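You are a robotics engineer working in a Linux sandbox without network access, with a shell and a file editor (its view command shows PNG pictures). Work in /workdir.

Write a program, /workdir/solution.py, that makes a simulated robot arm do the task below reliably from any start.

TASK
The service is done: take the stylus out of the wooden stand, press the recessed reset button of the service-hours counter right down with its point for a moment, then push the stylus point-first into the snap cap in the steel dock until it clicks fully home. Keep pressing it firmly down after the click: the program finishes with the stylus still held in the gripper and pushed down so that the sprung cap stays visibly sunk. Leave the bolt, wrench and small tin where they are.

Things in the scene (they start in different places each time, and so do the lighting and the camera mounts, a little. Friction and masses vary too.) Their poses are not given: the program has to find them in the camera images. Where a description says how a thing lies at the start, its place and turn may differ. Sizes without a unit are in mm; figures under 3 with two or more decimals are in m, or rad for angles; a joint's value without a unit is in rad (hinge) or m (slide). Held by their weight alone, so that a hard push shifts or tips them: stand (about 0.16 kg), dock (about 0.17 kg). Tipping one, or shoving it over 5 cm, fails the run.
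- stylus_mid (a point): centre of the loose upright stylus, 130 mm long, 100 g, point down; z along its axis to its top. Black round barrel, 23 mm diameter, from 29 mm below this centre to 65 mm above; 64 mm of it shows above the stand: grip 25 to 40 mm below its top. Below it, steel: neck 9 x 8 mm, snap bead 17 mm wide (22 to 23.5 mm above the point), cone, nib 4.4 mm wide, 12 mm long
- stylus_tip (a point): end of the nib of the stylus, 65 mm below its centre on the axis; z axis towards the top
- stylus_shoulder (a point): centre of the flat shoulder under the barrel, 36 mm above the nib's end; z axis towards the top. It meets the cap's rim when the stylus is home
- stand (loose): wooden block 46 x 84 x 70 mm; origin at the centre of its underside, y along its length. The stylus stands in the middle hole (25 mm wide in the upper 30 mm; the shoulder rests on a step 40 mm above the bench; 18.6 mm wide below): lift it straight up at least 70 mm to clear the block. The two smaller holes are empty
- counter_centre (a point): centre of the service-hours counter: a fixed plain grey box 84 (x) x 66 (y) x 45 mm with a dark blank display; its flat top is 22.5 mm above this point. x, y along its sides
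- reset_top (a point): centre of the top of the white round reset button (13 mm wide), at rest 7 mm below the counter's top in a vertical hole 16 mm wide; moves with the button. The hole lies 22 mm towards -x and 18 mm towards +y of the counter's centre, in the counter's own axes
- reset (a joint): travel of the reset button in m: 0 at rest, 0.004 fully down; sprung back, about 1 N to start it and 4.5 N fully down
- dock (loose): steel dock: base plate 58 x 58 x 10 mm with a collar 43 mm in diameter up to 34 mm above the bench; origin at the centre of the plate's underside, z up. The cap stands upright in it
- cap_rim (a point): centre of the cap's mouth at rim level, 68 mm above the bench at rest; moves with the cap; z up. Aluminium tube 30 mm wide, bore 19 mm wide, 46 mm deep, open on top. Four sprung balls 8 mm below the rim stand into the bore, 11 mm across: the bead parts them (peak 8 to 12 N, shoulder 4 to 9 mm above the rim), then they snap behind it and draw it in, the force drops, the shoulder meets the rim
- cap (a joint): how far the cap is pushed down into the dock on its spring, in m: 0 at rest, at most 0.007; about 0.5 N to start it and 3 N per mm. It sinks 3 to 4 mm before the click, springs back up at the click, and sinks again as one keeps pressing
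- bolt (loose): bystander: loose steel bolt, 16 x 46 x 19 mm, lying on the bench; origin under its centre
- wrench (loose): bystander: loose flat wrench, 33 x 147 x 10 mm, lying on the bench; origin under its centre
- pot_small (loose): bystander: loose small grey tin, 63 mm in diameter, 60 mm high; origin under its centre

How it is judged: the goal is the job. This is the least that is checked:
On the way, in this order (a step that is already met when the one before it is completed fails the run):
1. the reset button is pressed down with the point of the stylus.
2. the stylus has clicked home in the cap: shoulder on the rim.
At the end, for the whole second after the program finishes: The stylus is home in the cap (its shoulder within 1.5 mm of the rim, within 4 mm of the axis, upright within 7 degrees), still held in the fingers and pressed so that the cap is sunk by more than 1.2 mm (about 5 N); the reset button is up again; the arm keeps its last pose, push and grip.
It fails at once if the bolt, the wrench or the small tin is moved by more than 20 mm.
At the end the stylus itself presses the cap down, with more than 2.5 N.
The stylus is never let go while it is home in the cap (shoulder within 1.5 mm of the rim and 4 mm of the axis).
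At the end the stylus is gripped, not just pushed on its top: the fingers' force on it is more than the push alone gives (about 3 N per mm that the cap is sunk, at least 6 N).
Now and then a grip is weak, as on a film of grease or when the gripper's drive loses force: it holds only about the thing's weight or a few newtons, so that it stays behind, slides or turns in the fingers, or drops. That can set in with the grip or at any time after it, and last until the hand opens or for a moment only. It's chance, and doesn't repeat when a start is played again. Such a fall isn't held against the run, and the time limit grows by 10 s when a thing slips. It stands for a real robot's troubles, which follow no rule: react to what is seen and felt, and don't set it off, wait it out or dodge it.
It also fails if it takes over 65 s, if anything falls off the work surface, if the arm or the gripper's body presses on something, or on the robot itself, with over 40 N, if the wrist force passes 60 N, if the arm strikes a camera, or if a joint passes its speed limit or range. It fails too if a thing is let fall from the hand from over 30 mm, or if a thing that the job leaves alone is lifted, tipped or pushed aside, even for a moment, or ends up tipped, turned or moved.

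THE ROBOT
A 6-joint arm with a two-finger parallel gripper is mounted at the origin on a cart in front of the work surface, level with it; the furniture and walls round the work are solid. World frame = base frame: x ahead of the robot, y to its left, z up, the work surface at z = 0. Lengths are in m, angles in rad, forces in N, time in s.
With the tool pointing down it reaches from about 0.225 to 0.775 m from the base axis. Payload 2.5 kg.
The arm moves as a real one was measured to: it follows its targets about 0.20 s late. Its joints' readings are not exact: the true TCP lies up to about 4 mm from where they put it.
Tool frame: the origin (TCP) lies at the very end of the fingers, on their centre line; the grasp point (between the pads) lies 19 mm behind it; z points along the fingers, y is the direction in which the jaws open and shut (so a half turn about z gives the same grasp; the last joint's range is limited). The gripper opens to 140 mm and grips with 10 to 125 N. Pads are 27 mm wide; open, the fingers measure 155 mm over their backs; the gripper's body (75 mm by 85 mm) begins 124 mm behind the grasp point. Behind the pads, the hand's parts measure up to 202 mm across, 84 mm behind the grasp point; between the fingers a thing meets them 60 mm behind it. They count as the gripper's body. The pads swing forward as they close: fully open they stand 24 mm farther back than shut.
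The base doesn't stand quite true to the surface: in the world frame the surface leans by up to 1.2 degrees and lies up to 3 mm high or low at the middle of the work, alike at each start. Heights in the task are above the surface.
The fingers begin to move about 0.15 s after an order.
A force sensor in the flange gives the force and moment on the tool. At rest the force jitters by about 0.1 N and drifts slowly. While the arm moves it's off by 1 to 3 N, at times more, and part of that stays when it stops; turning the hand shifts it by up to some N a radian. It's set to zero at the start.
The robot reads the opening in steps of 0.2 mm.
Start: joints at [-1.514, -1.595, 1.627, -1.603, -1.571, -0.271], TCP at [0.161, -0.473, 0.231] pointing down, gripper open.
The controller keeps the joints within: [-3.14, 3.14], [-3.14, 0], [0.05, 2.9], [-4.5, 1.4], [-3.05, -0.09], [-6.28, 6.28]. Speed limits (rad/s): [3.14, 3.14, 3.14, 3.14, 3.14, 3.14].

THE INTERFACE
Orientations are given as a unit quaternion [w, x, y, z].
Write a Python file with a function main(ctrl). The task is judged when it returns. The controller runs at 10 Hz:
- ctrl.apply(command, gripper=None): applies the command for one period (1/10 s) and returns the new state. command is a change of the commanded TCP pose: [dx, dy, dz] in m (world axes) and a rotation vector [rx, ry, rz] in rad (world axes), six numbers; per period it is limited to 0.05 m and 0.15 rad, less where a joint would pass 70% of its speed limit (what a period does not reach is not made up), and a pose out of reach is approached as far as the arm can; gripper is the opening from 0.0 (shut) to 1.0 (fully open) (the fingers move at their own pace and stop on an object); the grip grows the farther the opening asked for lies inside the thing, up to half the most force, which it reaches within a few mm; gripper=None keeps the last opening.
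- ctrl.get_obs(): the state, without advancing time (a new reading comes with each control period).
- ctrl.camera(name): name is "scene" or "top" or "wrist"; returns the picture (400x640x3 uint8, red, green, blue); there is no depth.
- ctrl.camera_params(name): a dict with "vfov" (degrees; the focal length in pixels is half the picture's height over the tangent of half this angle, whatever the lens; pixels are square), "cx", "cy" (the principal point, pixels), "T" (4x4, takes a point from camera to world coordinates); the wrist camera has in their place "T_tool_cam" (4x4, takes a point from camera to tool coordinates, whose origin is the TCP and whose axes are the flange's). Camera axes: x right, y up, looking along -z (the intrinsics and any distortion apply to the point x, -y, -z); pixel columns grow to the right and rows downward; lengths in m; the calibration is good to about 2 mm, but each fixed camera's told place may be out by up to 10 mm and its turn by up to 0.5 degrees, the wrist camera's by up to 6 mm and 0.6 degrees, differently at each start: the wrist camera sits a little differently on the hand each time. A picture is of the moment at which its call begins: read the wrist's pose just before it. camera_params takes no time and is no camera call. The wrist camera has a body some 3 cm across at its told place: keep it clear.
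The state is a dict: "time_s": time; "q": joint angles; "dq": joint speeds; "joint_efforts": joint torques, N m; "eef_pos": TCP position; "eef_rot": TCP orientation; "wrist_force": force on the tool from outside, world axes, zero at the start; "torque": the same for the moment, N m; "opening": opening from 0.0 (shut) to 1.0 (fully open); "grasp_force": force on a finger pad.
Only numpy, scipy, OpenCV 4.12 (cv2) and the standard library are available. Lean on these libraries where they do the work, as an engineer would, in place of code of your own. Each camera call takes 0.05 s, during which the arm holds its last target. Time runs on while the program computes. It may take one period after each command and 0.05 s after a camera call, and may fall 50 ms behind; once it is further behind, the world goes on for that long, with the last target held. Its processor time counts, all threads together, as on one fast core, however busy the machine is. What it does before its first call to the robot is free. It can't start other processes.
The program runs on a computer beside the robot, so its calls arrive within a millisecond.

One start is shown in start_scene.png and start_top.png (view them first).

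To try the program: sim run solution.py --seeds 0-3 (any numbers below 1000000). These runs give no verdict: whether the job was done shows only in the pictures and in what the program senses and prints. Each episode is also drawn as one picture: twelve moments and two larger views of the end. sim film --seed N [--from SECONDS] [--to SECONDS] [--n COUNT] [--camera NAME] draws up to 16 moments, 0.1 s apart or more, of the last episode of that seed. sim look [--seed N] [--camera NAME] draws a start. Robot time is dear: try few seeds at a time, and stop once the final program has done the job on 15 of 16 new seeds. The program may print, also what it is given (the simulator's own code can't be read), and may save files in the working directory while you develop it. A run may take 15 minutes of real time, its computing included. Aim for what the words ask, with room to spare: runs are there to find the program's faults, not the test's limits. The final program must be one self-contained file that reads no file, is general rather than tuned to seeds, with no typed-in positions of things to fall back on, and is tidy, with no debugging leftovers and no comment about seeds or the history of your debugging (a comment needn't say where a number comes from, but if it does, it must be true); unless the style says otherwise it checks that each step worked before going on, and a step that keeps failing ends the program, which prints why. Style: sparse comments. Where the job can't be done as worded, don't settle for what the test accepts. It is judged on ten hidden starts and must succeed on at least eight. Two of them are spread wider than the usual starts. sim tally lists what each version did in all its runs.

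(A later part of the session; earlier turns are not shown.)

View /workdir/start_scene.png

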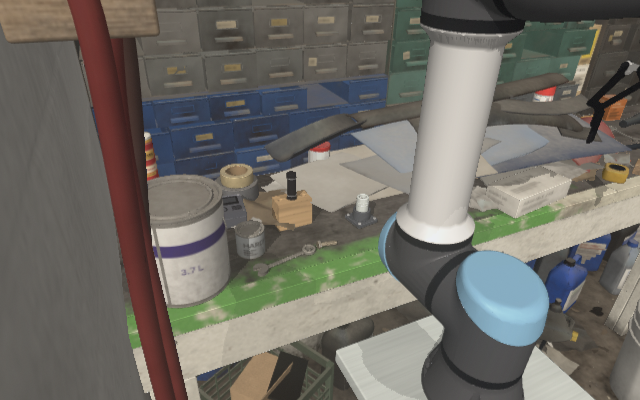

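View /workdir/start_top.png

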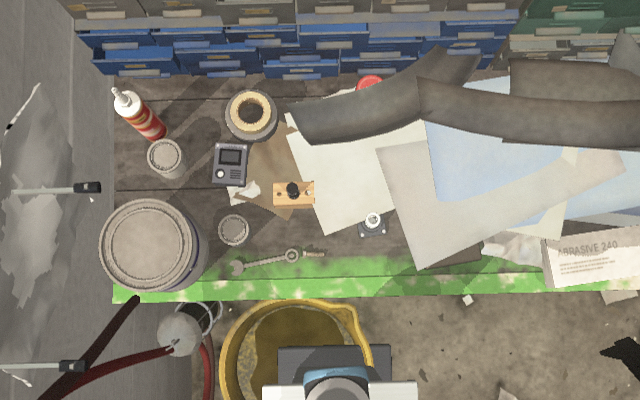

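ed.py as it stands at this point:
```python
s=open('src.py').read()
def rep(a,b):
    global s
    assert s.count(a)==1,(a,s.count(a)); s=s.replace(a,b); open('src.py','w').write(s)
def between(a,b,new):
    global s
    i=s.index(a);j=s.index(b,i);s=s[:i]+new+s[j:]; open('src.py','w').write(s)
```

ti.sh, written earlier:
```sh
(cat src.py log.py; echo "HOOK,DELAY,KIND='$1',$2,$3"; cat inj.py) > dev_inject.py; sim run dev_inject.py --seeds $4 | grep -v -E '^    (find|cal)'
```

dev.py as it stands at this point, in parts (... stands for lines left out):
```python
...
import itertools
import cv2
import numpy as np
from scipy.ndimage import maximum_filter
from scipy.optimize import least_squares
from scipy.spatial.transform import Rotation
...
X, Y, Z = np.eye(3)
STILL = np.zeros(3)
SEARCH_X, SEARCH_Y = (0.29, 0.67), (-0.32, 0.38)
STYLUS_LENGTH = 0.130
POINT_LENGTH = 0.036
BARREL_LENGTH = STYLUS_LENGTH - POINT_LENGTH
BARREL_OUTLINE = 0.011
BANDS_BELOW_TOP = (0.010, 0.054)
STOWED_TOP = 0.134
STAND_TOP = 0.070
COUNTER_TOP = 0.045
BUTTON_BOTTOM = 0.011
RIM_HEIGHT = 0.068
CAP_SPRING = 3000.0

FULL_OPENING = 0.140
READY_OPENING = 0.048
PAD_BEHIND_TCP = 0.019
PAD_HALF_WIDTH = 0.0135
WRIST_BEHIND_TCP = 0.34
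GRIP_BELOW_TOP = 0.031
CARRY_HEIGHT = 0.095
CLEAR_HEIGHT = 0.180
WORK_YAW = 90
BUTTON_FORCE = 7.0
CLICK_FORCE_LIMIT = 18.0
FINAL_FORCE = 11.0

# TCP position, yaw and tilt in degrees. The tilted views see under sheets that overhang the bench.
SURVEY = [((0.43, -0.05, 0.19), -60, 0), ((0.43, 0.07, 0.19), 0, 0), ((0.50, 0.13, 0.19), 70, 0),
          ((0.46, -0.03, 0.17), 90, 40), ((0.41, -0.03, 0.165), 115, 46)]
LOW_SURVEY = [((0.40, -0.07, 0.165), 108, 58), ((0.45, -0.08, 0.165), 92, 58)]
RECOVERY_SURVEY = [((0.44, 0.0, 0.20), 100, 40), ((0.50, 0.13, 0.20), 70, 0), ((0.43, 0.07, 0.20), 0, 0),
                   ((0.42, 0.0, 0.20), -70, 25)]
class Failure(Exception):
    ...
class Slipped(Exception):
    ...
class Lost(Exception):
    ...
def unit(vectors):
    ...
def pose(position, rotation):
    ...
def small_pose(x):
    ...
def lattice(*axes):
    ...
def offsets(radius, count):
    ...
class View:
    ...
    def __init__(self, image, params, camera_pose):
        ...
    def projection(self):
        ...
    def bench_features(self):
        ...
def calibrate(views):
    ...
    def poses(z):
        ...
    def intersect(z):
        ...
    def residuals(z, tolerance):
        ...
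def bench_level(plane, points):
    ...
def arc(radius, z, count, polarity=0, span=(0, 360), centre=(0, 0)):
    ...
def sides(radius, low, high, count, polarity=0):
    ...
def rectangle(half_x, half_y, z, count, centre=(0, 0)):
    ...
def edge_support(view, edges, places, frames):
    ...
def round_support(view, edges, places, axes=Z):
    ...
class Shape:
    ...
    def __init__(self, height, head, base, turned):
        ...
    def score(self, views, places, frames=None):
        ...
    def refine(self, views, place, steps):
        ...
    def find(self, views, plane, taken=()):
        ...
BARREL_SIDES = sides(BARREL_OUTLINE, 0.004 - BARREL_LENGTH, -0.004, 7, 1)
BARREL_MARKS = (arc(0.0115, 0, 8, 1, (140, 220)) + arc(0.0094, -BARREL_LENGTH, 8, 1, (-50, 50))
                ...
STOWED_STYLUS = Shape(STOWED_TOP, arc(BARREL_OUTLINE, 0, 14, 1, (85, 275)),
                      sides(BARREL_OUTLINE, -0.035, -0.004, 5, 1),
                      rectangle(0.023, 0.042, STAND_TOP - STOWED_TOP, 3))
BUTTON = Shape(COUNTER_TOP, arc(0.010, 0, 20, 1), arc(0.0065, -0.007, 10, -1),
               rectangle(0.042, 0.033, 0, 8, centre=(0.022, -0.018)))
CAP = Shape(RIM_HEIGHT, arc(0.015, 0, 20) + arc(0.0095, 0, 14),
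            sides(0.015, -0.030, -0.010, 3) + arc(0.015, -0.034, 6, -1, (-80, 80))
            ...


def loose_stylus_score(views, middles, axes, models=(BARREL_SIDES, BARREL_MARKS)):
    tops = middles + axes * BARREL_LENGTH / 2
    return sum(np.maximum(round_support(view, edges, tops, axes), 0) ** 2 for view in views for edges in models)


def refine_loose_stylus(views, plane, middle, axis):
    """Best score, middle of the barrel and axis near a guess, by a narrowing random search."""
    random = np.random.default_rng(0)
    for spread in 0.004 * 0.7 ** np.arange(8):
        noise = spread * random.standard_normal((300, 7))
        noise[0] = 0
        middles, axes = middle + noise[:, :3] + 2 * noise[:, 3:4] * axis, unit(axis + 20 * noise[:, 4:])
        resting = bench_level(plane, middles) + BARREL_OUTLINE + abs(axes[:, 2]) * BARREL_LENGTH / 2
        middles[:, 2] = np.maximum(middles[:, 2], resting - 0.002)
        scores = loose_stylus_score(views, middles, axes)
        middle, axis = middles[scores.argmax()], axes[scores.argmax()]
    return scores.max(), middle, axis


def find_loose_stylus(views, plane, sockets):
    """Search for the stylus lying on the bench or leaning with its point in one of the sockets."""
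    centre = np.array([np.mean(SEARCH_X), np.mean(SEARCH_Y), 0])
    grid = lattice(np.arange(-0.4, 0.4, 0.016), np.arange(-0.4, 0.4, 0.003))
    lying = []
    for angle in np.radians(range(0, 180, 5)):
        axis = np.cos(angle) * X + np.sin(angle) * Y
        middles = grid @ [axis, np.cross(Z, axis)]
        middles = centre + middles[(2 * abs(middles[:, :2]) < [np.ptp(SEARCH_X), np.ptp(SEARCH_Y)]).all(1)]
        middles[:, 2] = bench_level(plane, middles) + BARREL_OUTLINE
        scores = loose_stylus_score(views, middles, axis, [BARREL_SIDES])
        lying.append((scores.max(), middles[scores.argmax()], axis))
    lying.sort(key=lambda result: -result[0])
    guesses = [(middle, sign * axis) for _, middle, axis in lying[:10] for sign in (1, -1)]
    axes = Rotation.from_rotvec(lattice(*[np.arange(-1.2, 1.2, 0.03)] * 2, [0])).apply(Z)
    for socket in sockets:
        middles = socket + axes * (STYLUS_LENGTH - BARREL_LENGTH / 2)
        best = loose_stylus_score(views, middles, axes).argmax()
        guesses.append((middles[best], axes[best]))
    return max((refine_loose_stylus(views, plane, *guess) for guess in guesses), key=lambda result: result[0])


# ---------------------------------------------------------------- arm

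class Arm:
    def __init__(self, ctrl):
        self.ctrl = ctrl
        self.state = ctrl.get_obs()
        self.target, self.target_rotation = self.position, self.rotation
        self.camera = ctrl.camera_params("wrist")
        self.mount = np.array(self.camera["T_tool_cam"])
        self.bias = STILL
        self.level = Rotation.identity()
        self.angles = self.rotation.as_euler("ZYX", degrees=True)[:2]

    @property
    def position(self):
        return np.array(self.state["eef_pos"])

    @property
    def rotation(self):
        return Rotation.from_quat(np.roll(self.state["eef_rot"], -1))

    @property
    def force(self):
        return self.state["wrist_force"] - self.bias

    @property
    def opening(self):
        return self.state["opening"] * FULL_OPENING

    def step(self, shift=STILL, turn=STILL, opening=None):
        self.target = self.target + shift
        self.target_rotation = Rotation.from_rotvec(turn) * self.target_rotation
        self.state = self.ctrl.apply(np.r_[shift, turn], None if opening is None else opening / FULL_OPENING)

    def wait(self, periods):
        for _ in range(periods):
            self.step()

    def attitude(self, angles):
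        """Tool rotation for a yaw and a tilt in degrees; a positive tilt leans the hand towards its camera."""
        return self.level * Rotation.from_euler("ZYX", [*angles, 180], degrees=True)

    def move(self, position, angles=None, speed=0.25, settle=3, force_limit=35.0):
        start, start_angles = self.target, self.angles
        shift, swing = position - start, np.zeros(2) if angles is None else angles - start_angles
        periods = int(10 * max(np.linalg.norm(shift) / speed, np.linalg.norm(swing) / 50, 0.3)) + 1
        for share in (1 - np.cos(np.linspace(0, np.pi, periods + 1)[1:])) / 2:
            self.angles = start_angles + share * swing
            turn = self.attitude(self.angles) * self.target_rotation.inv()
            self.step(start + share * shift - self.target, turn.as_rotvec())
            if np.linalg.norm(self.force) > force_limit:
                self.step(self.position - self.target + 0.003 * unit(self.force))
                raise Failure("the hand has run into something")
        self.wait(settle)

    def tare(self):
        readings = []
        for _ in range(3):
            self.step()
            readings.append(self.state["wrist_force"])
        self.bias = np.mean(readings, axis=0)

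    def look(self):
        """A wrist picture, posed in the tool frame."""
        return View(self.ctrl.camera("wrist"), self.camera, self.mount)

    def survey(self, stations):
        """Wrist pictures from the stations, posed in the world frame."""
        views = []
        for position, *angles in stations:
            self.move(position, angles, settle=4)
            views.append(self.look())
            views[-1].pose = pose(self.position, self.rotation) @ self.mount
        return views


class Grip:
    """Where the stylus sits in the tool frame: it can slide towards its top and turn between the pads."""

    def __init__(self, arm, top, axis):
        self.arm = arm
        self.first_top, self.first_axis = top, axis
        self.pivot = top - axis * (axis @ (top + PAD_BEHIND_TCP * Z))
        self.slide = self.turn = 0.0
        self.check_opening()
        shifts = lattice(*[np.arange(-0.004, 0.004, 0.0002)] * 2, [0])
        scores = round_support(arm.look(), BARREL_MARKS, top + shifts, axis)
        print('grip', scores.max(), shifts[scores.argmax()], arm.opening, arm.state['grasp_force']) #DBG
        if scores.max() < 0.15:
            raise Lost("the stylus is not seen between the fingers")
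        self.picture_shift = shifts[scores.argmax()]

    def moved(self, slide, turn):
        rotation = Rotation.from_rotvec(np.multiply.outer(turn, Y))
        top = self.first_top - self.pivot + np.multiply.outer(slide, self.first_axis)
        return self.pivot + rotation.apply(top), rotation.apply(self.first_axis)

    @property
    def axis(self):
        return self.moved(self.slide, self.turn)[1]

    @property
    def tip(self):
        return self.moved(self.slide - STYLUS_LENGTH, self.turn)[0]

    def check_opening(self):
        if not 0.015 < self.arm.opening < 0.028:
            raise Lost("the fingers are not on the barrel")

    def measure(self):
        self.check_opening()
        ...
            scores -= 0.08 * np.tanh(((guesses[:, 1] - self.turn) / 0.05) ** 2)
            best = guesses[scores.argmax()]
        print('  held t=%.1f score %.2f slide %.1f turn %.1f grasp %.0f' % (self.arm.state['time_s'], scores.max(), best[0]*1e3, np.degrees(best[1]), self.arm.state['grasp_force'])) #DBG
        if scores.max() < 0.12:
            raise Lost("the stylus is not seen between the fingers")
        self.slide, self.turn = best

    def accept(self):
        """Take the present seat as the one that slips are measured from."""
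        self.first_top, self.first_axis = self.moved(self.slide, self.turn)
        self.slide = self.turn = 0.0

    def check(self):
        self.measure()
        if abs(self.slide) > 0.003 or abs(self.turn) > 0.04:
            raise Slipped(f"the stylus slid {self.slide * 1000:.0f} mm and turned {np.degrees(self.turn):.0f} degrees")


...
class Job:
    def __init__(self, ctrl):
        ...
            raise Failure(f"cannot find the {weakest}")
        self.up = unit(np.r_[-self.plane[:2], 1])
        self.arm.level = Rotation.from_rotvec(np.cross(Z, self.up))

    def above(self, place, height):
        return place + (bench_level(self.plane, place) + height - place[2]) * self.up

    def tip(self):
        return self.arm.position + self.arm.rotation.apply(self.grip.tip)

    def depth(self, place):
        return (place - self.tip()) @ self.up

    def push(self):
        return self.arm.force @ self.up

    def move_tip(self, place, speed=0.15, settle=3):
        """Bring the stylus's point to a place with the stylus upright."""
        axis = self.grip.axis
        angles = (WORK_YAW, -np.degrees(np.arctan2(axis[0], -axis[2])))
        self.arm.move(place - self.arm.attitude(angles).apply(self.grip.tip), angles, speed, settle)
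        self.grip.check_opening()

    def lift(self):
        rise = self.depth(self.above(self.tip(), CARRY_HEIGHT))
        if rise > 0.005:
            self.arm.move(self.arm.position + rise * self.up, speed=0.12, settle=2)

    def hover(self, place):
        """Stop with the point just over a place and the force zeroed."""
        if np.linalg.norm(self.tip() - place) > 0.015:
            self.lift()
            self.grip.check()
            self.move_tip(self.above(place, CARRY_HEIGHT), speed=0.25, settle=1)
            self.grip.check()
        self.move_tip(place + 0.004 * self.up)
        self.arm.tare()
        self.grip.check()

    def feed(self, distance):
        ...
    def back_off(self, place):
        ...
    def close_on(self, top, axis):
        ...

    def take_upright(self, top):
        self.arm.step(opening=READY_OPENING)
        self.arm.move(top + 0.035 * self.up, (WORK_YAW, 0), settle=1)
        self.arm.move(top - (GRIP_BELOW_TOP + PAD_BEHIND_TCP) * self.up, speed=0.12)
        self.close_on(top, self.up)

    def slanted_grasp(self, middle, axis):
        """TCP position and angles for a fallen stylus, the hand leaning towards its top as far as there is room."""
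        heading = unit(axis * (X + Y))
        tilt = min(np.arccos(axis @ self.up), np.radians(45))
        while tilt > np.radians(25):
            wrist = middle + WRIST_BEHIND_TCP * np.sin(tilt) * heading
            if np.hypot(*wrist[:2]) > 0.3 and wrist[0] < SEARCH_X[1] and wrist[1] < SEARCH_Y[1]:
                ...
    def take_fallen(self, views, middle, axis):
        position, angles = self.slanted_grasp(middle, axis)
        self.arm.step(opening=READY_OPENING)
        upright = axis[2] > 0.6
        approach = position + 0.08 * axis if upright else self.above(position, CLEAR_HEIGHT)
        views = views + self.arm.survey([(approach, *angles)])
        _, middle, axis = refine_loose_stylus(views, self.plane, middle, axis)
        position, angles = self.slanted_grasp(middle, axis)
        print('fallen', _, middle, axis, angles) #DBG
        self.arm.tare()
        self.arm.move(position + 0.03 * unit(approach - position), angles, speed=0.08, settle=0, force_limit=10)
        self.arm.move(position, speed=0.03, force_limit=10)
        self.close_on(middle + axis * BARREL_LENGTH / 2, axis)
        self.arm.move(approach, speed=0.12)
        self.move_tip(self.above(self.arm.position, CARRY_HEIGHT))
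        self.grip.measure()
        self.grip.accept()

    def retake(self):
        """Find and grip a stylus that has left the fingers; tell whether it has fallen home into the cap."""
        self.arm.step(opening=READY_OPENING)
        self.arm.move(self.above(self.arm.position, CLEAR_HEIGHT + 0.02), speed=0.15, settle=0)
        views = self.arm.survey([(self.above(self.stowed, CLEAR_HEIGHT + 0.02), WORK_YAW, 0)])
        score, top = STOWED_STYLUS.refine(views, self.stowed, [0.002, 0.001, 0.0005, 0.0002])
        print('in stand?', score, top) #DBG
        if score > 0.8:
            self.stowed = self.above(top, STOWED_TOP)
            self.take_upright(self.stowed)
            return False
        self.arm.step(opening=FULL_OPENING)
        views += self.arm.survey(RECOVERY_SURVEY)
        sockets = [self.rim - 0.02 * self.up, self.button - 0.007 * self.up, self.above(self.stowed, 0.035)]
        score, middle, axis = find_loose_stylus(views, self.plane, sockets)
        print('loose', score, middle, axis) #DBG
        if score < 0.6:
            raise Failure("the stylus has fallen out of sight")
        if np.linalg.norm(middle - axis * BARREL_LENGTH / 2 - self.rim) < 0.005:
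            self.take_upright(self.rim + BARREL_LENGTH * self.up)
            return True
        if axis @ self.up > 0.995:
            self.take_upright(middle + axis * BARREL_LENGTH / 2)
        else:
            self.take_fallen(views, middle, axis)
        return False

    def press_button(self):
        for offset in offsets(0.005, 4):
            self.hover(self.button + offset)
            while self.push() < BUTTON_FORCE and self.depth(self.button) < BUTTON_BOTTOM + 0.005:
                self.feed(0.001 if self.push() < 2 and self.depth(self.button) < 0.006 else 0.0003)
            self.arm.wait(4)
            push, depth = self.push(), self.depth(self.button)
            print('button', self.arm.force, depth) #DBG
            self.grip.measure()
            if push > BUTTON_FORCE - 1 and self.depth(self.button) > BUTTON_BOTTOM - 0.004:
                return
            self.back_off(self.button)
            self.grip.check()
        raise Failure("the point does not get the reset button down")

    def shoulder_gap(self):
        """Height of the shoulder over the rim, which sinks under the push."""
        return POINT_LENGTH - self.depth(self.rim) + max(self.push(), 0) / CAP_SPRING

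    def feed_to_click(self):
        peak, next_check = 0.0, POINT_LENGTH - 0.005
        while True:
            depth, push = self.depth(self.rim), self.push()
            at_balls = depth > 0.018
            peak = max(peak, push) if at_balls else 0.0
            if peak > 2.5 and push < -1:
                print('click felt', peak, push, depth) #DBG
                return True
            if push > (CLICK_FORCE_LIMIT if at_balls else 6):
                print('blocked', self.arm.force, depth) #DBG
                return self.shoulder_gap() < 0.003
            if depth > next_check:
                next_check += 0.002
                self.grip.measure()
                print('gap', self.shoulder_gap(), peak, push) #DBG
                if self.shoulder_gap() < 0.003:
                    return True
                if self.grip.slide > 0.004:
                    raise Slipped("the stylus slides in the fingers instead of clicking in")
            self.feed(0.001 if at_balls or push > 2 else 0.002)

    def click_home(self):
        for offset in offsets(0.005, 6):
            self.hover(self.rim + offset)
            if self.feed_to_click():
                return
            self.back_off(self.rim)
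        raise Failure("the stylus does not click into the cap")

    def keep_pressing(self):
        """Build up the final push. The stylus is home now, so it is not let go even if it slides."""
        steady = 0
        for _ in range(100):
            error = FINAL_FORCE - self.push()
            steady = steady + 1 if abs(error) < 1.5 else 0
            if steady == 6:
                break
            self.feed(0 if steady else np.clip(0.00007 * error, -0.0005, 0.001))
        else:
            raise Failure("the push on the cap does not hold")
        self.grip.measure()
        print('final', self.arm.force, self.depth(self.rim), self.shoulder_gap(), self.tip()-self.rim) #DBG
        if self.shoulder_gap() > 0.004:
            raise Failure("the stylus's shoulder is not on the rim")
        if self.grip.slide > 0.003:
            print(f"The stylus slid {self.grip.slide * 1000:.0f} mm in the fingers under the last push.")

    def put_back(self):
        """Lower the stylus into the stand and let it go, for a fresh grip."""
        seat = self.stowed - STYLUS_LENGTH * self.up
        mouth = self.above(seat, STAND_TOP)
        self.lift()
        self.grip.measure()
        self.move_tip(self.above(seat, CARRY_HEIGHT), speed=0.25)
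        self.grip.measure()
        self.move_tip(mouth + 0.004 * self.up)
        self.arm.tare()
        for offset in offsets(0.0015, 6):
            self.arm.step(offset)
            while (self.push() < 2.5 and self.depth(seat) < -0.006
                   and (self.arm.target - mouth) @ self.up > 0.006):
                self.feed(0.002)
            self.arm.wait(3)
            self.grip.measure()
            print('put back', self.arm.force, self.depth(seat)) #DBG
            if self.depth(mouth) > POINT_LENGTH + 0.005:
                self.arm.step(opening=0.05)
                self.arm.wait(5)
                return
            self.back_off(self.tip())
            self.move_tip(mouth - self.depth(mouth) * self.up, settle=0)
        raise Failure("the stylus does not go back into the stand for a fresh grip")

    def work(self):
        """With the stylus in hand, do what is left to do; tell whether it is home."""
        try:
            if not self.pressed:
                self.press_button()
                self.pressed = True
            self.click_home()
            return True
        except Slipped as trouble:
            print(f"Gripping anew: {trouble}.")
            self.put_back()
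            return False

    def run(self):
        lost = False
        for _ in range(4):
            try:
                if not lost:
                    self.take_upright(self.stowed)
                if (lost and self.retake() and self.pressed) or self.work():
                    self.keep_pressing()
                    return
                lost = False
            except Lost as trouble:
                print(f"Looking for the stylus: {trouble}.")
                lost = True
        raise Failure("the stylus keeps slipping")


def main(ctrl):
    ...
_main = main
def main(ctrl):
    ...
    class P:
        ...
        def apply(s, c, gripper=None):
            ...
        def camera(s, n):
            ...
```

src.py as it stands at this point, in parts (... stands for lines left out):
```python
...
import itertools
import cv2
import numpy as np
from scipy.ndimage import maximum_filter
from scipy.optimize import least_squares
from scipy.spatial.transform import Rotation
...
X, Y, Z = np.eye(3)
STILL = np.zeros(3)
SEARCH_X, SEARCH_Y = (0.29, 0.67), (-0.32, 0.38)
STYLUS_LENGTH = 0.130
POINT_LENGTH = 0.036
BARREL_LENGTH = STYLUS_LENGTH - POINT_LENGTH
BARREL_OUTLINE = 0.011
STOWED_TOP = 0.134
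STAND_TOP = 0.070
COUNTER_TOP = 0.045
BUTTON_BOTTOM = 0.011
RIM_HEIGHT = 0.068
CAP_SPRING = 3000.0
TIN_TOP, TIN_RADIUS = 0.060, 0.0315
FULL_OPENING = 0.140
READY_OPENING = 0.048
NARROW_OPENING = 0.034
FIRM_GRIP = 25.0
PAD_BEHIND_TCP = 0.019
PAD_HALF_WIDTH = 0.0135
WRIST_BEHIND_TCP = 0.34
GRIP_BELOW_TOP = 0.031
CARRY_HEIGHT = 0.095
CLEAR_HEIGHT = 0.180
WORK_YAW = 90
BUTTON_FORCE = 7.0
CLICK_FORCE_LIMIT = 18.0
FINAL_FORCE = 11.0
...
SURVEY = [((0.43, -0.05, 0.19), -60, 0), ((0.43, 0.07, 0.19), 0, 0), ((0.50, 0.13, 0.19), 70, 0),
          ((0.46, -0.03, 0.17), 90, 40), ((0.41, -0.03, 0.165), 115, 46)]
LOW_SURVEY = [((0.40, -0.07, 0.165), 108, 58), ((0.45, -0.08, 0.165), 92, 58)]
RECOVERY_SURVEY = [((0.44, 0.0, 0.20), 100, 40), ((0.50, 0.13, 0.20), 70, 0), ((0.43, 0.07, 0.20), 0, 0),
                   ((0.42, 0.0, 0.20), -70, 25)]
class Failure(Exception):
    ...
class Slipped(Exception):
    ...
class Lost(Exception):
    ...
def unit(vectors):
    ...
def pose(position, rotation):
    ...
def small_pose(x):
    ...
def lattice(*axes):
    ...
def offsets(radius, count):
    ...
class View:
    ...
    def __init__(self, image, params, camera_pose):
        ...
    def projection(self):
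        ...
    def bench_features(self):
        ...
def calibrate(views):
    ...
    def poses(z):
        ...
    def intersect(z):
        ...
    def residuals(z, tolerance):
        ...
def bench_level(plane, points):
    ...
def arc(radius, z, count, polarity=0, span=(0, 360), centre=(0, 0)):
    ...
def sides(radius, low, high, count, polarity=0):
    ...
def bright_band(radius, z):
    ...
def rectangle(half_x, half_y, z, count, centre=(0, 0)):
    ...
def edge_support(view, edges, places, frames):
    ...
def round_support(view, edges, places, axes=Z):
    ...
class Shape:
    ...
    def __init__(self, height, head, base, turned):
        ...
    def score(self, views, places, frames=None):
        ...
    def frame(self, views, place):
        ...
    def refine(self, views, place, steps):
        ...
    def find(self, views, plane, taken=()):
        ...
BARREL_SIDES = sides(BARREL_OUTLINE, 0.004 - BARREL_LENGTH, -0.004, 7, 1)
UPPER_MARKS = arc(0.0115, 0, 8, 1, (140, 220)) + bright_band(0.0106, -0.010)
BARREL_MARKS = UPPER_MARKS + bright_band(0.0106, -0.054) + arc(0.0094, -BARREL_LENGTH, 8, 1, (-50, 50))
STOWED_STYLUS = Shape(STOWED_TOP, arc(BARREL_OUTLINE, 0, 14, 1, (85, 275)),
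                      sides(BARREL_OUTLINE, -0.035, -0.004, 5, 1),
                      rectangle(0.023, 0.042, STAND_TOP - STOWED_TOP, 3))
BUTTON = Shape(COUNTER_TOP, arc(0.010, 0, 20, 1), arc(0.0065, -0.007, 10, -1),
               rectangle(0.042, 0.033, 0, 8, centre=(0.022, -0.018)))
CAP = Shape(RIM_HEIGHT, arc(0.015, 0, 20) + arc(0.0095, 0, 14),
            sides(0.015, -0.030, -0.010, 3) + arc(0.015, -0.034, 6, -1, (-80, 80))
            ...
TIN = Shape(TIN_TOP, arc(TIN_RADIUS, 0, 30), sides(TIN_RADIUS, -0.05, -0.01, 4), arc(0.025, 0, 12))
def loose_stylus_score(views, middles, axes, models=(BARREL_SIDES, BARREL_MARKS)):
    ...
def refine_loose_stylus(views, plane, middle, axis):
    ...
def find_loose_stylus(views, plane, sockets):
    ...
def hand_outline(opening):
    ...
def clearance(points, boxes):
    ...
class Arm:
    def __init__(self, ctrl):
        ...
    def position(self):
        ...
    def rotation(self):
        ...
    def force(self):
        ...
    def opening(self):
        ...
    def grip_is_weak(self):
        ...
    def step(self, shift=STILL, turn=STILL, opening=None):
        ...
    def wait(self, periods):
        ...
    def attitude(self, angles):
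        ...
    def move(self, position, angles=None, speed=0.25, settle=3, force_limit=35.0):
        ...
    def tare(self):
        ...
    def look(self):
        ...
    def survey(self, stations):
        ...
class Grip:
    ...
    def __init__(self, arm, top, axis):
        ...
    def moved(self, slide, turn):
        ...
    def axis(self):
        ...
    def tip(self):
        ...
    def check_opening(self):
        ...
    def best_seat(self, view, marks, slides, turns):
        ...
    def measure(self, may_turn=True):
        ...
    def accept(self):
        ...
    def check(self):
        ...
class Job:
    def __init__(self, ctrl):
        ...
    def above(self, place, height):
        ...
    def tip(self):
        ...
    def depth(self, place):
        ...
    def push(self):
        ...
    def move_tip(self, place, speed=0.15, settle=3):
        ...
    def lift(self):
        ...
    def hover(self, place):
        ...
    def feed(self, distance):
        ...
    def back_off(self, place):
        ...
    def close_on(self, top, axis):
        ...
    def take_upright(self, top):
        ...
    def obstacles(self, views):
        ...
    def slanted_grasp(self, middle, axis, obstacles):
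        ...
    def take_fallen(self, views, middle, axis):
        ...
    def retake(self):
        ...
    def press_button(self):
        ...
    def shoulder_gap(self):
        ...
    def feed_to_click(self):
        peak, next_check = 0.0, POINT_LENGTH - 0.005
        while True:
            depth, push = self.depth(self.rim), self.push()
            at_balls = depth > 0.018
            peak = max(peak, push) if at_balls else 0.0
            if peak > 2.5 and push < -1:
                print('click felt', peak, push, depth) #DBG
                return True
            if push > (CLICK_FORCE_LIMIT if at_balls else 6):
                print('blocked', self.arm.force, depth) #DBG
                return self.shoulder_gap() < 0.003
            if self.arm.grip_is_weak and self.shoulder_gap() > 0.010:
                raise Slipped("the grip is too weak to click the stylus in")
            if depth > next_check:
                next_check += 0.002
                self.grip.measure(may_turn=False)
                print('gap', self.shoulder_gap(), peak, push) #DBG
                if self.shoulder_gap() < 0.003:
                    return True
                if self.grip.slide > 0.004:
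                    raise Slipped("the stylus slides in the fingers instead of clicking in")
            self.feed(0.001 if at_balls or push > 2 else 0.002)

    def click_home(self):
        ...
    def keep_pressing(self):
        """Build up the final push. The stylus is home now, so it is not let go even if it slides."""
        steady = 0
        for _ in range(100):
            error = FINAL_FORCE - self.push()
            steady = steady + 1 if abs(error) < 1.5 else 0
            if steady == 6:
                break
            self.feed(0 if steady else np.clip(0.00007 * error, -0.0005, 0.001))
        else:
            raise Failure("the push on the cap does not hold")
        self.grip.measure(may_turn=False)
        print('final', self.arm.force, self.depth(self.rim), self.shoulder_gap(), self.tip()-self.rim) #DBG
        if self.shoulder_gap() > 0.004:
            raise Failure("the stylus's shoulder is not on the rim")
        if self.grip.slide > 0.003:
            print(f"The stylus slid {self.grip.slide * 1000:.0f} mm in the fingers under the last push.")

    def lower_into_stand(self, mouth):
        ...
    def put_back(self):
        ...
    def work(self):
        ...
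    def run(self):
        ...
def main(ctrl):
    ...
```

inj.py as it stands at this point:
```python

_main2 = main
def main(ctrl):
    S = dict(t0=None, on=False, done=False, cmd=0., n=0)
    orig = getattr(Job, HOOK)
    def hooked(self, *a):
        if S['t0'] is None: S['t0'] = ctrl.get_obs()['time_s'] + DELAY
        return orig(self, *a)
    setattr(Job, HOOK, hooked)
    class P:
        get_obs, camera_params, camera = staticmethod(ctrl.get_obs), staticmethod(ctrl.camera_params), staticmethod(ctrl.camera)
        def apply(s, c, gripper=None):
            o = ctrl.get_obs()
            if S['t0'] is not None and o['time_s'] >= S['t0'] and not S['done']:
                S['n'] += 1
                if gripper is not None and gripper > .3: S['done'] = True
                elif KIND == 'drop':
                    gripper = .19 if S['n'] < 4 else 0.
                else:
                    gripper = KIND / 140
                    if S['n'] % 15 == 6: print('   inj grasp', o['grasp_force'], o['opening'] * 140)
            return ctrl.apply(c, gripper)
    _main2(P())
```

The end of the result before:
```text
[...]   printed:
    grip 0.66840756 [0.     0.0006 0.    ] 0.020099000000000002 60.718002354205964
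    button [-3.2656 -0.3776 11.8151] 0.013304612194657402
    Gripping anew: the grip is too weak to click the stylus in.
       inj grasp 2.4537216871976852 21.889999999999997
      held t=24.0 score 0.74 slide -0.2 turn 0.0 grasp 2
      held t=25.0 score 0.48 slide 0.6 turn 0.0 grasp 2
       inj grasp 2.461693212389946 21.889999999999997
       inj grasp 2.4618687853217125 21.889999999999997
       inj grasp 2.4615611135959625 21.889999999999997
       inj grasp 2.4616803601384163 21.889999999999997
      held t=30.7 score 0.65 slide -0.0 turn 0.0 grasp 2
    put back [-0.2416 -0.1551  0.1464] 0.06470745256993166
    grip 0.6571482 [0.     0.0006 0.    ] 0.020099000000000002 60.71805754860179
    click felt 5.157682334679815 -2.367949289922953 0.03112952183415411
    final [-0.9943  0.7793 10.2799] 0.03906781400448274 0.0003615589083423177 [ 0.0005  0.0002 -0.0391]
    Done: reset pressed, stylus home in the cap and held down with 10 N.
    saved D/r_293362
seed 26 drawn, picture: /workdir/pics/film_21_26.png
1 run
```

```bash
cd /workdir; cat > sv.py <<'E'
import pickle,cv2,numpy as np,sys
r=[]
for f in sys.argv[1:]:
    d=[v['img'][:,:,::-1] for v in pickle.load(open(f,'rb')) if v['name']=='wrist'][-6:]
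    r+=[np.hstack(d[:3]),np.hstack(d[3:])]
cv2.imwrite('m.png',np.vstack(r))
E
python3 sv.py D/r_313049b.pkl D/r_294468.pkl
```

View /workdir/m.png

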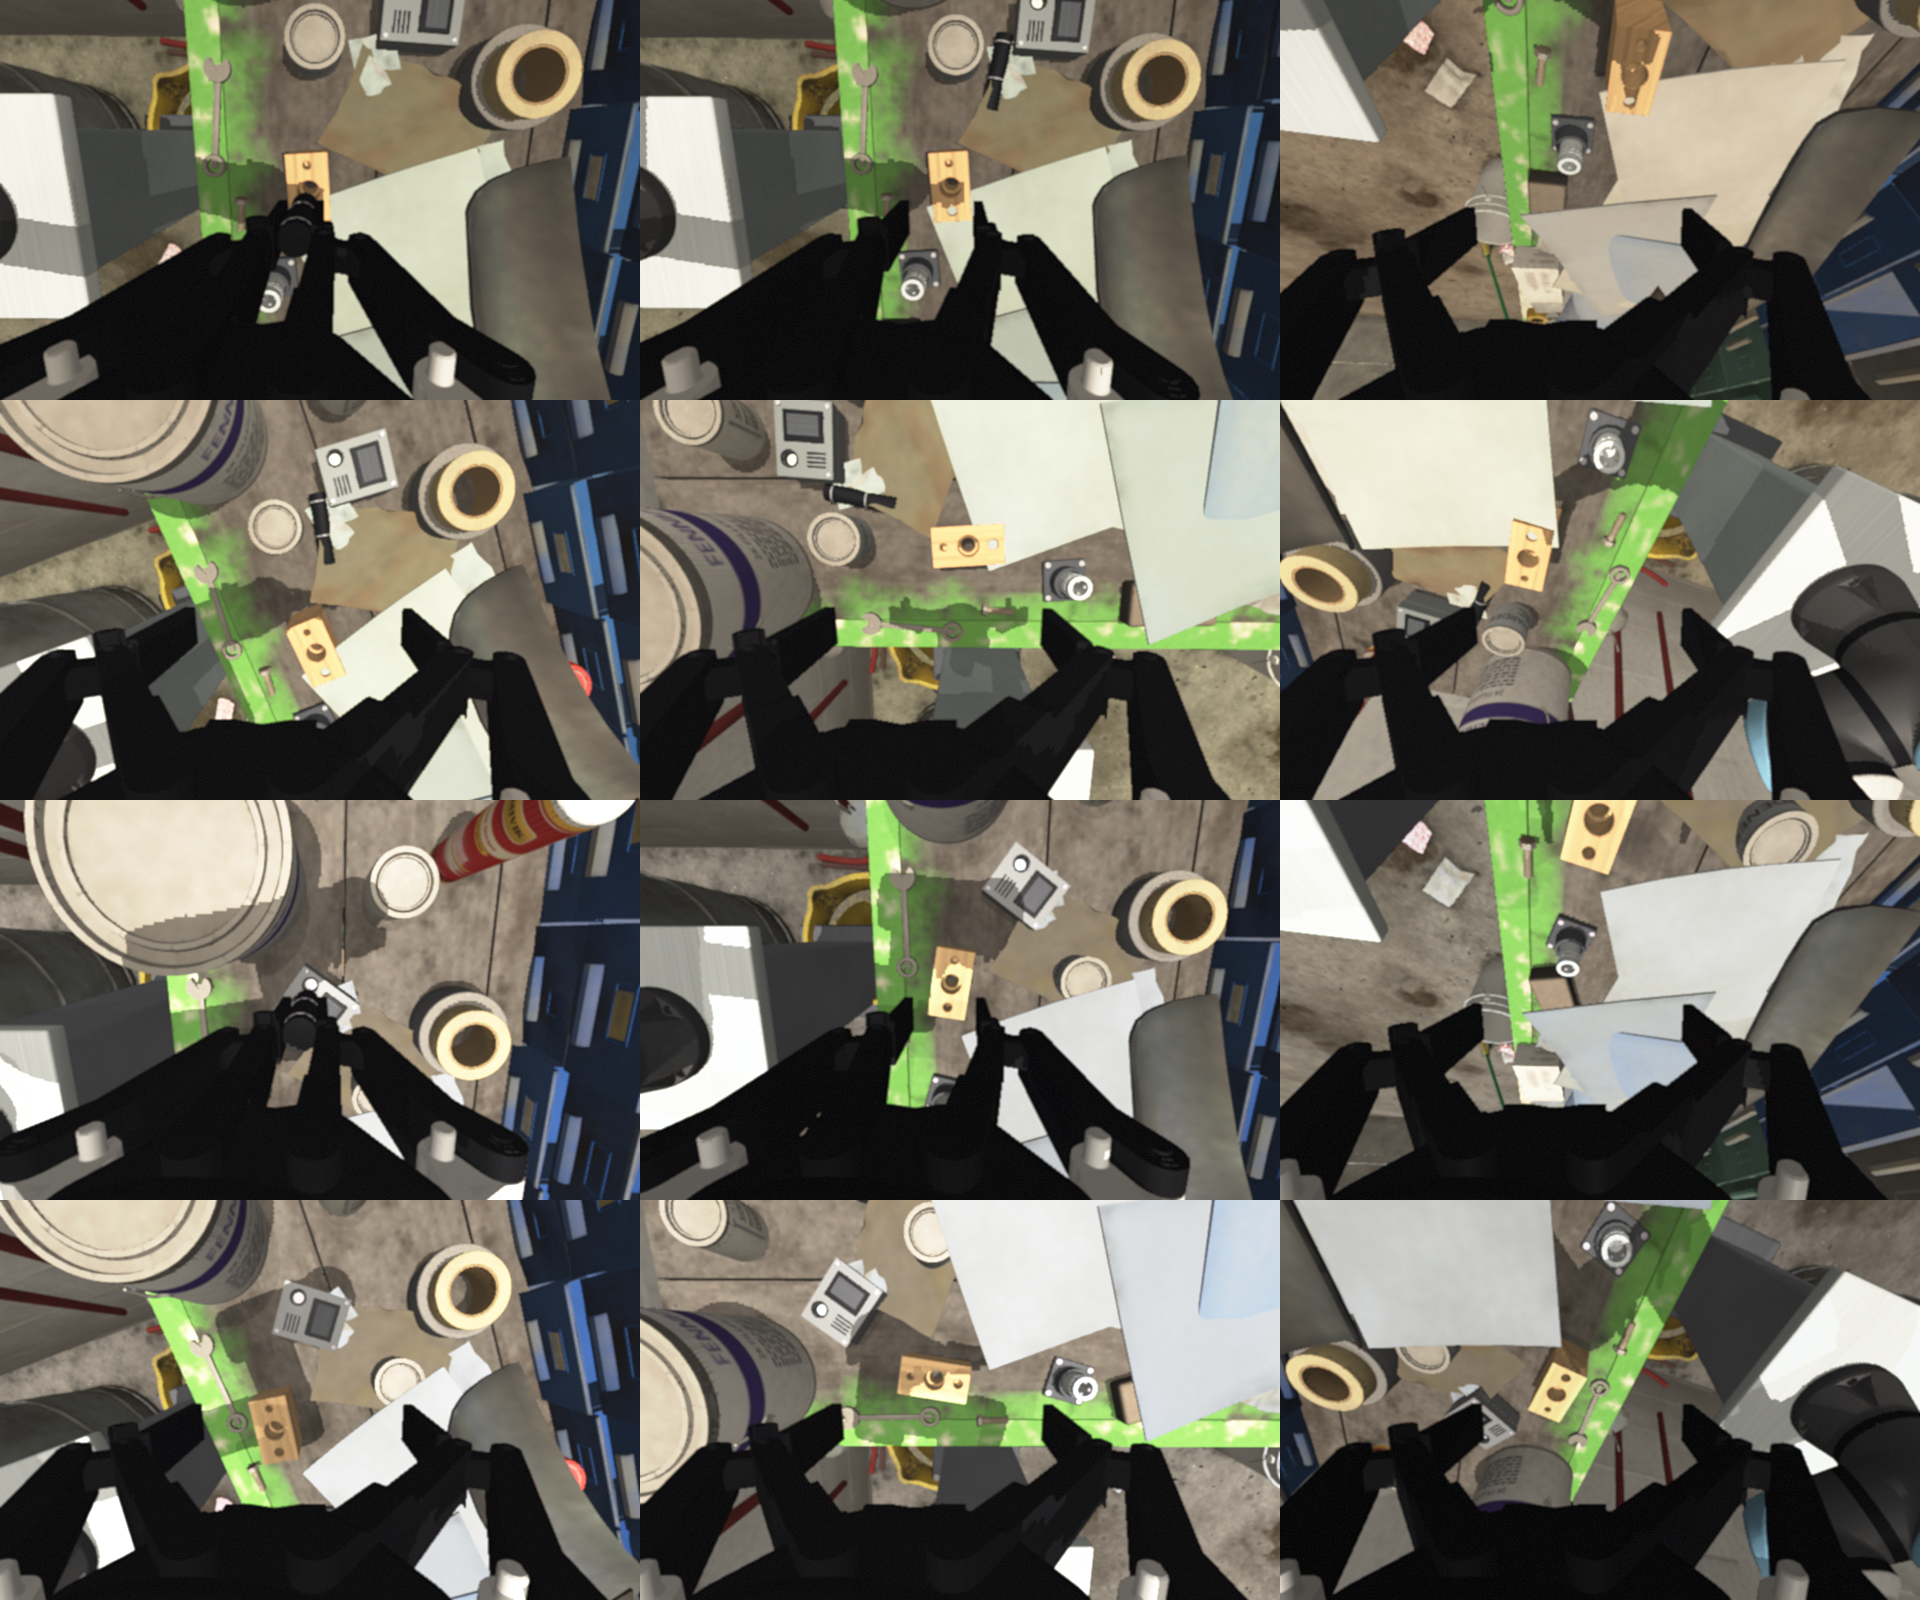

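```bash
cd /workdir; python3 - <<'E'
from ed import *
rep("settle=3, force_limit=35.0):","settle=3, force_limit=35.0, needs_grip=False):")
rep("        periods = int(10 * max(np.linalg.norm(shift) / speed, np.linalg.norm(swing) / 50, 0.3)) + 1\n",
"        turn_rate = 50 if abs(swing[0]) < 100 else 38\n        periods = int(10 * max(np.linalg.norm(shift) / speed, np.linalg.norm(swing) / turn_rate, 0.3)) + 1\n")
rep('''                raise Failure("the hand has run into something")
''','''                raise Failure("the hand has run into something")
            if needs_grip and self.grip_is_weak:
                self.step((self.position - self.target) / 2)
                self.wait(2)
                raise Slipped("the grip has gone weak")
''')
rep("def move_tip(self, place, speed=0.15, settle=3):","def move_tip(self, place, speed=0.15, **options):")
rep("angles, speed, settle)","angles, speed, **options)")
rep("def lift(self):","def lift(self, needs_grip=False):")
rep("speed=0.12, settle=2)","speed=0.12, settle=1, needs_grip=needs_grip)")
rep("            self.lift()\n            self.grip.check()","            self.lift(needs_grip=True)\n            self.grip.check()")
rep("self.move_tip(place + 0.004 * self.up)","self.move_tip(place + 0.004 * self.up, needs_grip=True)")
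rep("BUTTON_BOTTOM = 0.011\n","BUTTON_REST, BUTTON_BOTTOM = 0.007, 0.011\n")
rep("CAP_SPRING =","POINT_DEPTH_ON_BALLS = 0.024\nCAP_SPRING =")
rep("FINAL_FORCE = 11.0","FINAL_FORCE, WEAK_FINAL_FORCE = 11.0, 7.5")
between("class Grip:","    def moved",'''class Grip:
    """Where the stylus sits in the tool frame: it can slide towards its top and turn between the pads."""

    def __init__(self, arm, top, axis):
        self.arm = arm
        self.set_seat(top, axis)
        self.check_opening()
        shifts = lattice(*[np.arange(-0.004, 0.004, 0.0002)] * 2, [0])
        scores = round_support(arm.look(), UPPER_MARKS, top + shifts, axis)
        print('grip', scores.max(), shifts[scores.argmax()], arm.opening, arm.state['grasp_force']) #DBG
        if scores.max() < 0.15:
            raise Lost("the stylus is not seen between the fingers")
        self.picture_shift = shifts[scores.argmax()]

    def set_seat(self, top, axis):
        """Measure slips from this seat."""
        self.first_top, self.first_axis = top, axis
        self.pivot = top - axis * (axis @ (top + PAD_BEHIND_TCP * Z))
        self.slide = self.turn = 0.0

    def reseat_on(self, tip):
        """Find how the stylus has leant over about its point while the fingers were open."""
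        self.set_seat(tip + STYLUS_LENGTH * self.axis, self.axis)
        self.pivot = tip
        _, slide, turn = self.best_seat(self.arm.look(), UPPER_MARKS, [0], np.arange(-0.25, 0.25, 0.001))
        print('reseat', _, np.degrees(turn), tip) #DBG
        self.set_seat(*self.moved(slide, turn))

''')
between("    def accept","    def check(self","")
rep("self.grip.accept()","self.grip.set_seat(self.grip.top, self.grip.axis)")
rep('''    @property
    def tip(self):
        return self.moved(self.slide - STYLUS_LENGTH, self.turn)[0]''','''    @property
    def top(self):
        return self.moved(self.slide, self.turn)[0]

    @property
    def tip(self):
        return self.top - STYLUS_LENGTH * self.axis''')
between("    def press_button","    def shoulder_gap",'''    def press_button(self):
        for offset in offsets(0.005, 4):
            self.hover(self.button + offset)
            while (self.push() < BUTTON_FORCE and self.depth(self.button) < BUTTON_BOTTOM + 0.006
                   and not self.arm.grip_is_weak):
                self.feed(0.001 if self.push() < 2 and self.depth(self.button) < BUTTON_REST - 0.001 else 0.0003)
            weak = self.arm.grip_is_weak
            self.arm.wait(4)
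            print('button', self.arm.force, self.depth(self.button)) #DBG
            self.grip.measure()
            if self.push() > BUTTON_FORCE - 1 and self.depth(self.button) > BUTTON_REST:
                return
            if weak:
                raise Slipped("the grip is too weak to press the button")
            self.grip.check()
            self.back_off(self.button)
        raise Failure("the point does not get the reset button down")

''')
between("            if self.arm.grip_is_weak and self.shoulder_gap","            self.feed(0.001 if at_balls",'''            if depth > next_check or self.arm.grip_is_weak:
                next_check = depth + 0.002
                self.grip.measure(may_turn=False)
                if self.shoulder_gap() < 0.003:
                    print('home by gap', self.shoulder_gap(), peak, push) #DBG
                    return True
                if (self.arm.grip_is_weak or abs(self.grip.slide) > 0.004) and self.shoulder_gap() > 0.007:
                    raise Slipped("the grip is too weak to click the stylus in")
''')
rep("error = FINAL_FORCE - self.push()","error = (WEAK_FINAL_FORCE if self.arm.grip_is_weak else FINAL_FORCE) - self.push()")
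between("    def work(self","def main",'''    def regrip_on(self, support):
        """Rest the point on what lies under it, then part the fingers for an instant."""
        self.arm.tare()
        for _ in range(60):
            distance = (self.tip() + self.arm.target - self.arm.position - support) @ self.up
            if self.arm.grip_is_weak:
                distance -= min(self.grip.slide, 0)
            if distance < 0.001 or self.push() > 3:
                break
            self.feed(np.clip(0.3 * distance, 0.0007, 0.002))
            self.grip.measure(may_turn=False)
        self.arm.wait(2)
        for opening, periods in ((0.028, 1), (0.036, 2)):
            self.arm.step(opening=opening)
            self.arm.wait(periods)
            self.arm.step(opening=0)
            self.arm.wait(4)
            if not self.arm.grip_is_weak:
                break
        self.grip.check_opening()
        self.grip.reseat_on(self.grip.tip + self.depth(support) * self.grip.axis)

    def renew_grip(self):
        """Over the button or the cap, regrip there: lifting with a weak grip would leave the stylus to topple."""
        self.grip.measure(may_turn=self.depth(self.above(self.tip(), RIM_HEIGHT + 0.010)) < 0)
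        for mouth, rest in ((self.button, BUTTON_REST), (self.rim, POINT_DEPTH_ON_BALLS)):
            if np.linalg.norm((self.tip() - mouth)[:2]) < 0.007:
                self.regrip_on(mouth - rest * self.up)
                self.back_off(mouth)
                if 0.025 < self.grip.top @ self.grip.axis < 0.07:
                    return
                break
        self.put_back()
        self.take_upright(self.stowed)

    def run(self):
        self.surveyed = None
        trouble = None
        for _ in range(5):
            try:
                if trouble is None:
                    self.take_upright(self.stowed)
                elif isinstance(trouble, Slipped):
                    self.renew_grip()
                else:
                    self.retake()
                if not self.pressed:
                    self.press_button()
                    self.pressed = True
                if np.linalg.norm(self.tip() + POINT_LENGTH * self.up - self.rim) > 0.004:
                    self.click_home()
                self.keep_pressing()
                return
            except (Slipped, Lost) as mishap:
                print(f"Recovering: {mishap}.")
                print('t', self.arm.state['time_s']) #DBG
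                trouble = mishap
        raise Failure("the stylus keeps slipping")


'''.replace("        self.surveyed = None\n",""))
rep("; tell whether it has fallen home into the cap.",".")
rep("            self.take_upright(self.stowed)\n            return False","            self.take_upright(self.stowed)\n            return")
rep("            return True\n        if axis @ self.up > 0.995:","        elif axis @ self.up > 0.995:")
rep("middle, axis)\n        return False\n","middle, axis)\n")
rep("if score < 0.6:","if score < 0.8:")
rep('''                return
            self.back_off(self.rim)''','''                return
            self.grip.measure(may_turn=False)
            self.back_off(self.rim)''')
E
sed -i 's/gripper > .3:/gripper > .18:/' inj.py
sh ti.sh press_button 4.0 21.85 28; sh ti.sh feed_to_click 0.5 22.3 29; sh ti.sh press_button 2.0 22.3 32
```

```text
seed 28: ran (31.87 s, 1.38 s of it while the program computed)
  peaks (forces smoothed over 0.04 s; joint_speed as a share of its limit): {'wrist_N': 8.99, 'joint_speed': 0.36}
  printed:
    grip 0.6343711 [0.0002 0.0006 0.    ] 0.020099000000000002 60.70411185406556
       inj grasp 2.4455437436699867 21.889999999999997
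    button [ 0.0116 -0.2519 -0.2506] 0.0051235174287256454
      held t=17.7 score 0.67 slide 0.2 turn 0.0 grasp 2
    Recovering: the grip is too weak to press the button.
    t 17.725
      held t=17.7 score 0.67 slide 0.4 turn 0.0 grasp 2
      held t=18.2 score 0.67 slide 0.4 turn 0.0 grasp 2
      held t=18.4 score 0.67 slide 0.4 turn 0.0 grasp 2
    reseat 0.5360602 -1.03132403123547 [ 0.0001 -0.0001  0.0808]
    button [-2.3    -0.7762  9.894 ] 0.011558460095883894
    click felt 5.938352302947141 -1.3433901035457956 0.02931796571548547
    final [-1.2176 -0.3322 10.2519] 0.03677794075242661 0.002645324723982618 [ 0.0003  0.0004 -0.0368]
    Done: reset pressed, stylus home in the cap and held down with 10 N.
    saved D/r_287556
seed 28 drawn, picture: /workdir/pics/film_22_28.png
1 run
seed 29: ran (46.27 s, 1.42 s of it while the program computed)
  peaks (forces smoothed over 0.04 s; joint_speed as a share of its limit): {'wrist_N': 11.31, 'joint_speed': 0.36}
  printed:
    grip 0.6490904 [0.0002 0.0006 0.    ] 0.020099000000000002 60.74285713724748
      held t=14.6 score 0.62 slide -2.5 turn -0.5 grasp 61
      held t=15.7 score 0.63 slide -2.4 turn -0.5 grasp 61
    button [-2.9278 -0.5005 12.2675] 0.012711954109076858
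      held t=19.3 score 0.67 slide -2.4 turn -0.5 grasp 63
      held t=20.0 score 0.68 slide -2.2 turn -0.5 grasp 62
      held t=21.4 score 0.67 slide -2.0 turn -0.5 grasp 62
      held t=22.4 score 0.67 slide -2.2 turn -0.5 grasp 62
      held t=23.2 score 0.75 slide -2.4 turn -0.5 grasp 0
    Recovering: the grip is too weak to click the stylus in.
    t 23.1917
      held t=23.2 score 0.72 slide -18.4 turn -0.5 grasp 0
       inj grasp 0.0 22.288
      held t=23.7 score 0.50 slide -6.8 turn -0.5 grasp 0
      held t=23.8 score 0.54 slide -6.0 turn -0.5 grasp 0
      held t=24.0 score 0.55 slide -4.0 turn -0.5 grasp 0
      held t=24.1 score 0.54 slide -2.2 turn -0.5 grasp 0
      held t=24.3 score 0.53 slide -0.2 turn -0.5 grasp 0
      held t=24.4 score 0.52 slide 1.4 turn -0.5 grasp 0
      held t=24.6 score 0.56 slide 3.4 turn -0.5 grasp 0
      held t=24.7 score 0.53 slide 5.2 turn -0.5 grasp 0
      held t=24.9 score 0.56 slide 6.6 turn -0.5 grasp 0
      held t=25.0 score 0.56 slide 8.2 turn -0.5 grasp 0
      held t=25.2 score 0.56 slide 10.2 turn -0.5 grasp 0
      held t=25.3 score 0.56 slide 11.8 turn -0.5 grasp 0
      held t=25.5 score 0.56 slide 13.2 turn -0.5 grasp 0
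      held t=25.6 score 0.54 slide 15.0 turn -0.5 grasp 0
      held t=25.8 score 0.55 slide 16.6 turn -0.5 grasp 0
       inj grasp 0.0 22.288
      held t=25.9 score 0.54 slide 18.0 turn -0.5 grasp 0
      held t=26.1 score 0.53 slide 19.6 turn -0.5 grasp 0
      held t=26.2 score 0.52 slide 21.2 turn -0.5 grasp 0
      held t=26.4 score 0.53 slide 22.8 turn -0.5 grasp 0
      held t=26.5 score 0.52 slide 24.6 turn -0.5 grasp 0
      held t=26.7 score 0.53 slide 26.0 turn -0.5 grasp 0
      held t=26.8 score 0.55 slide 27.6 turn -0.5 grasp 0
      held t=27.0 score 0.55 slide 29.2 turn -0.5 grasp 0
      held t=27.1 score 0.54 slide 30.6 turn -0.5 grasp 0
      held t=27.3 score 0.55 slide 31.8 turn -0.5 grasp 0
      held t=27.4 score 0.38 slide 31.8 turn -0.5 grasp 0
      held t=27.6 score 0.40 slide -10.0 turn -0.5 grasp 0
    reseat 0.79262304 1.5469860468532368 [-0.0006 -0.0001  0.0508]
    put back [ 0.168  -0.1953 -0.2777] 0.04638807777755742
    grip 0.67675245 [0.0004 0.0006 0.    ] 0.020099000000000002 60.73700837918295
    click felt 5.780736200477504 -2.6436723747449 0.03161033819769412
    final [-1.4446  0.2956 10.2764] 0.03794165187909373 0.0014894346715436887 [ 0.0006  0.0001 -0.0379]
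    Done: reset pressed, stylus home in the cap and held down with 10 N.
    saved D/r_319646
seed 29 drawn, picture: /workdir/pics/film_23_29.png
1 run
seed 32: stopped at 29.34 s: the arm or the gripper's body pressed on something with over 40 N (arm wrist2 on wall_x0_c0) (29.34 s, 2.71 s of it while the program computed)
  peaks (forces smoothed over 0.04 s; joint_speed as a share of its limit): {'wrist_N': 9.23, 'joint_speed': 0.36}
  printed:
    grip 0.679485 [0.0004 0.0004 0.    ] 0.020099000000000002 60.731657857595565
       inj grasp 0.0 22.288
      held t=15.9 score 0.29 slide -36.0 turn 0.0 grasp 0
    Recovering: the grip is weak.
    t 15.9167
      held t=15.9 score 0.13 slide -48.8 turn 0.0 grasp 0
    Recovering: the stylus is not seen between the fingers.
    t 15.9167
    in stand? [-0.1662] [0.5616 0.0261 0.1338]
    loose 1.3134907 [0.5493 0.2853 0.0136] [0.0225 0.9987 0.045 ]
seed 32 drawn, picture: /workdir/pics/film_24_32.png
1 run
```

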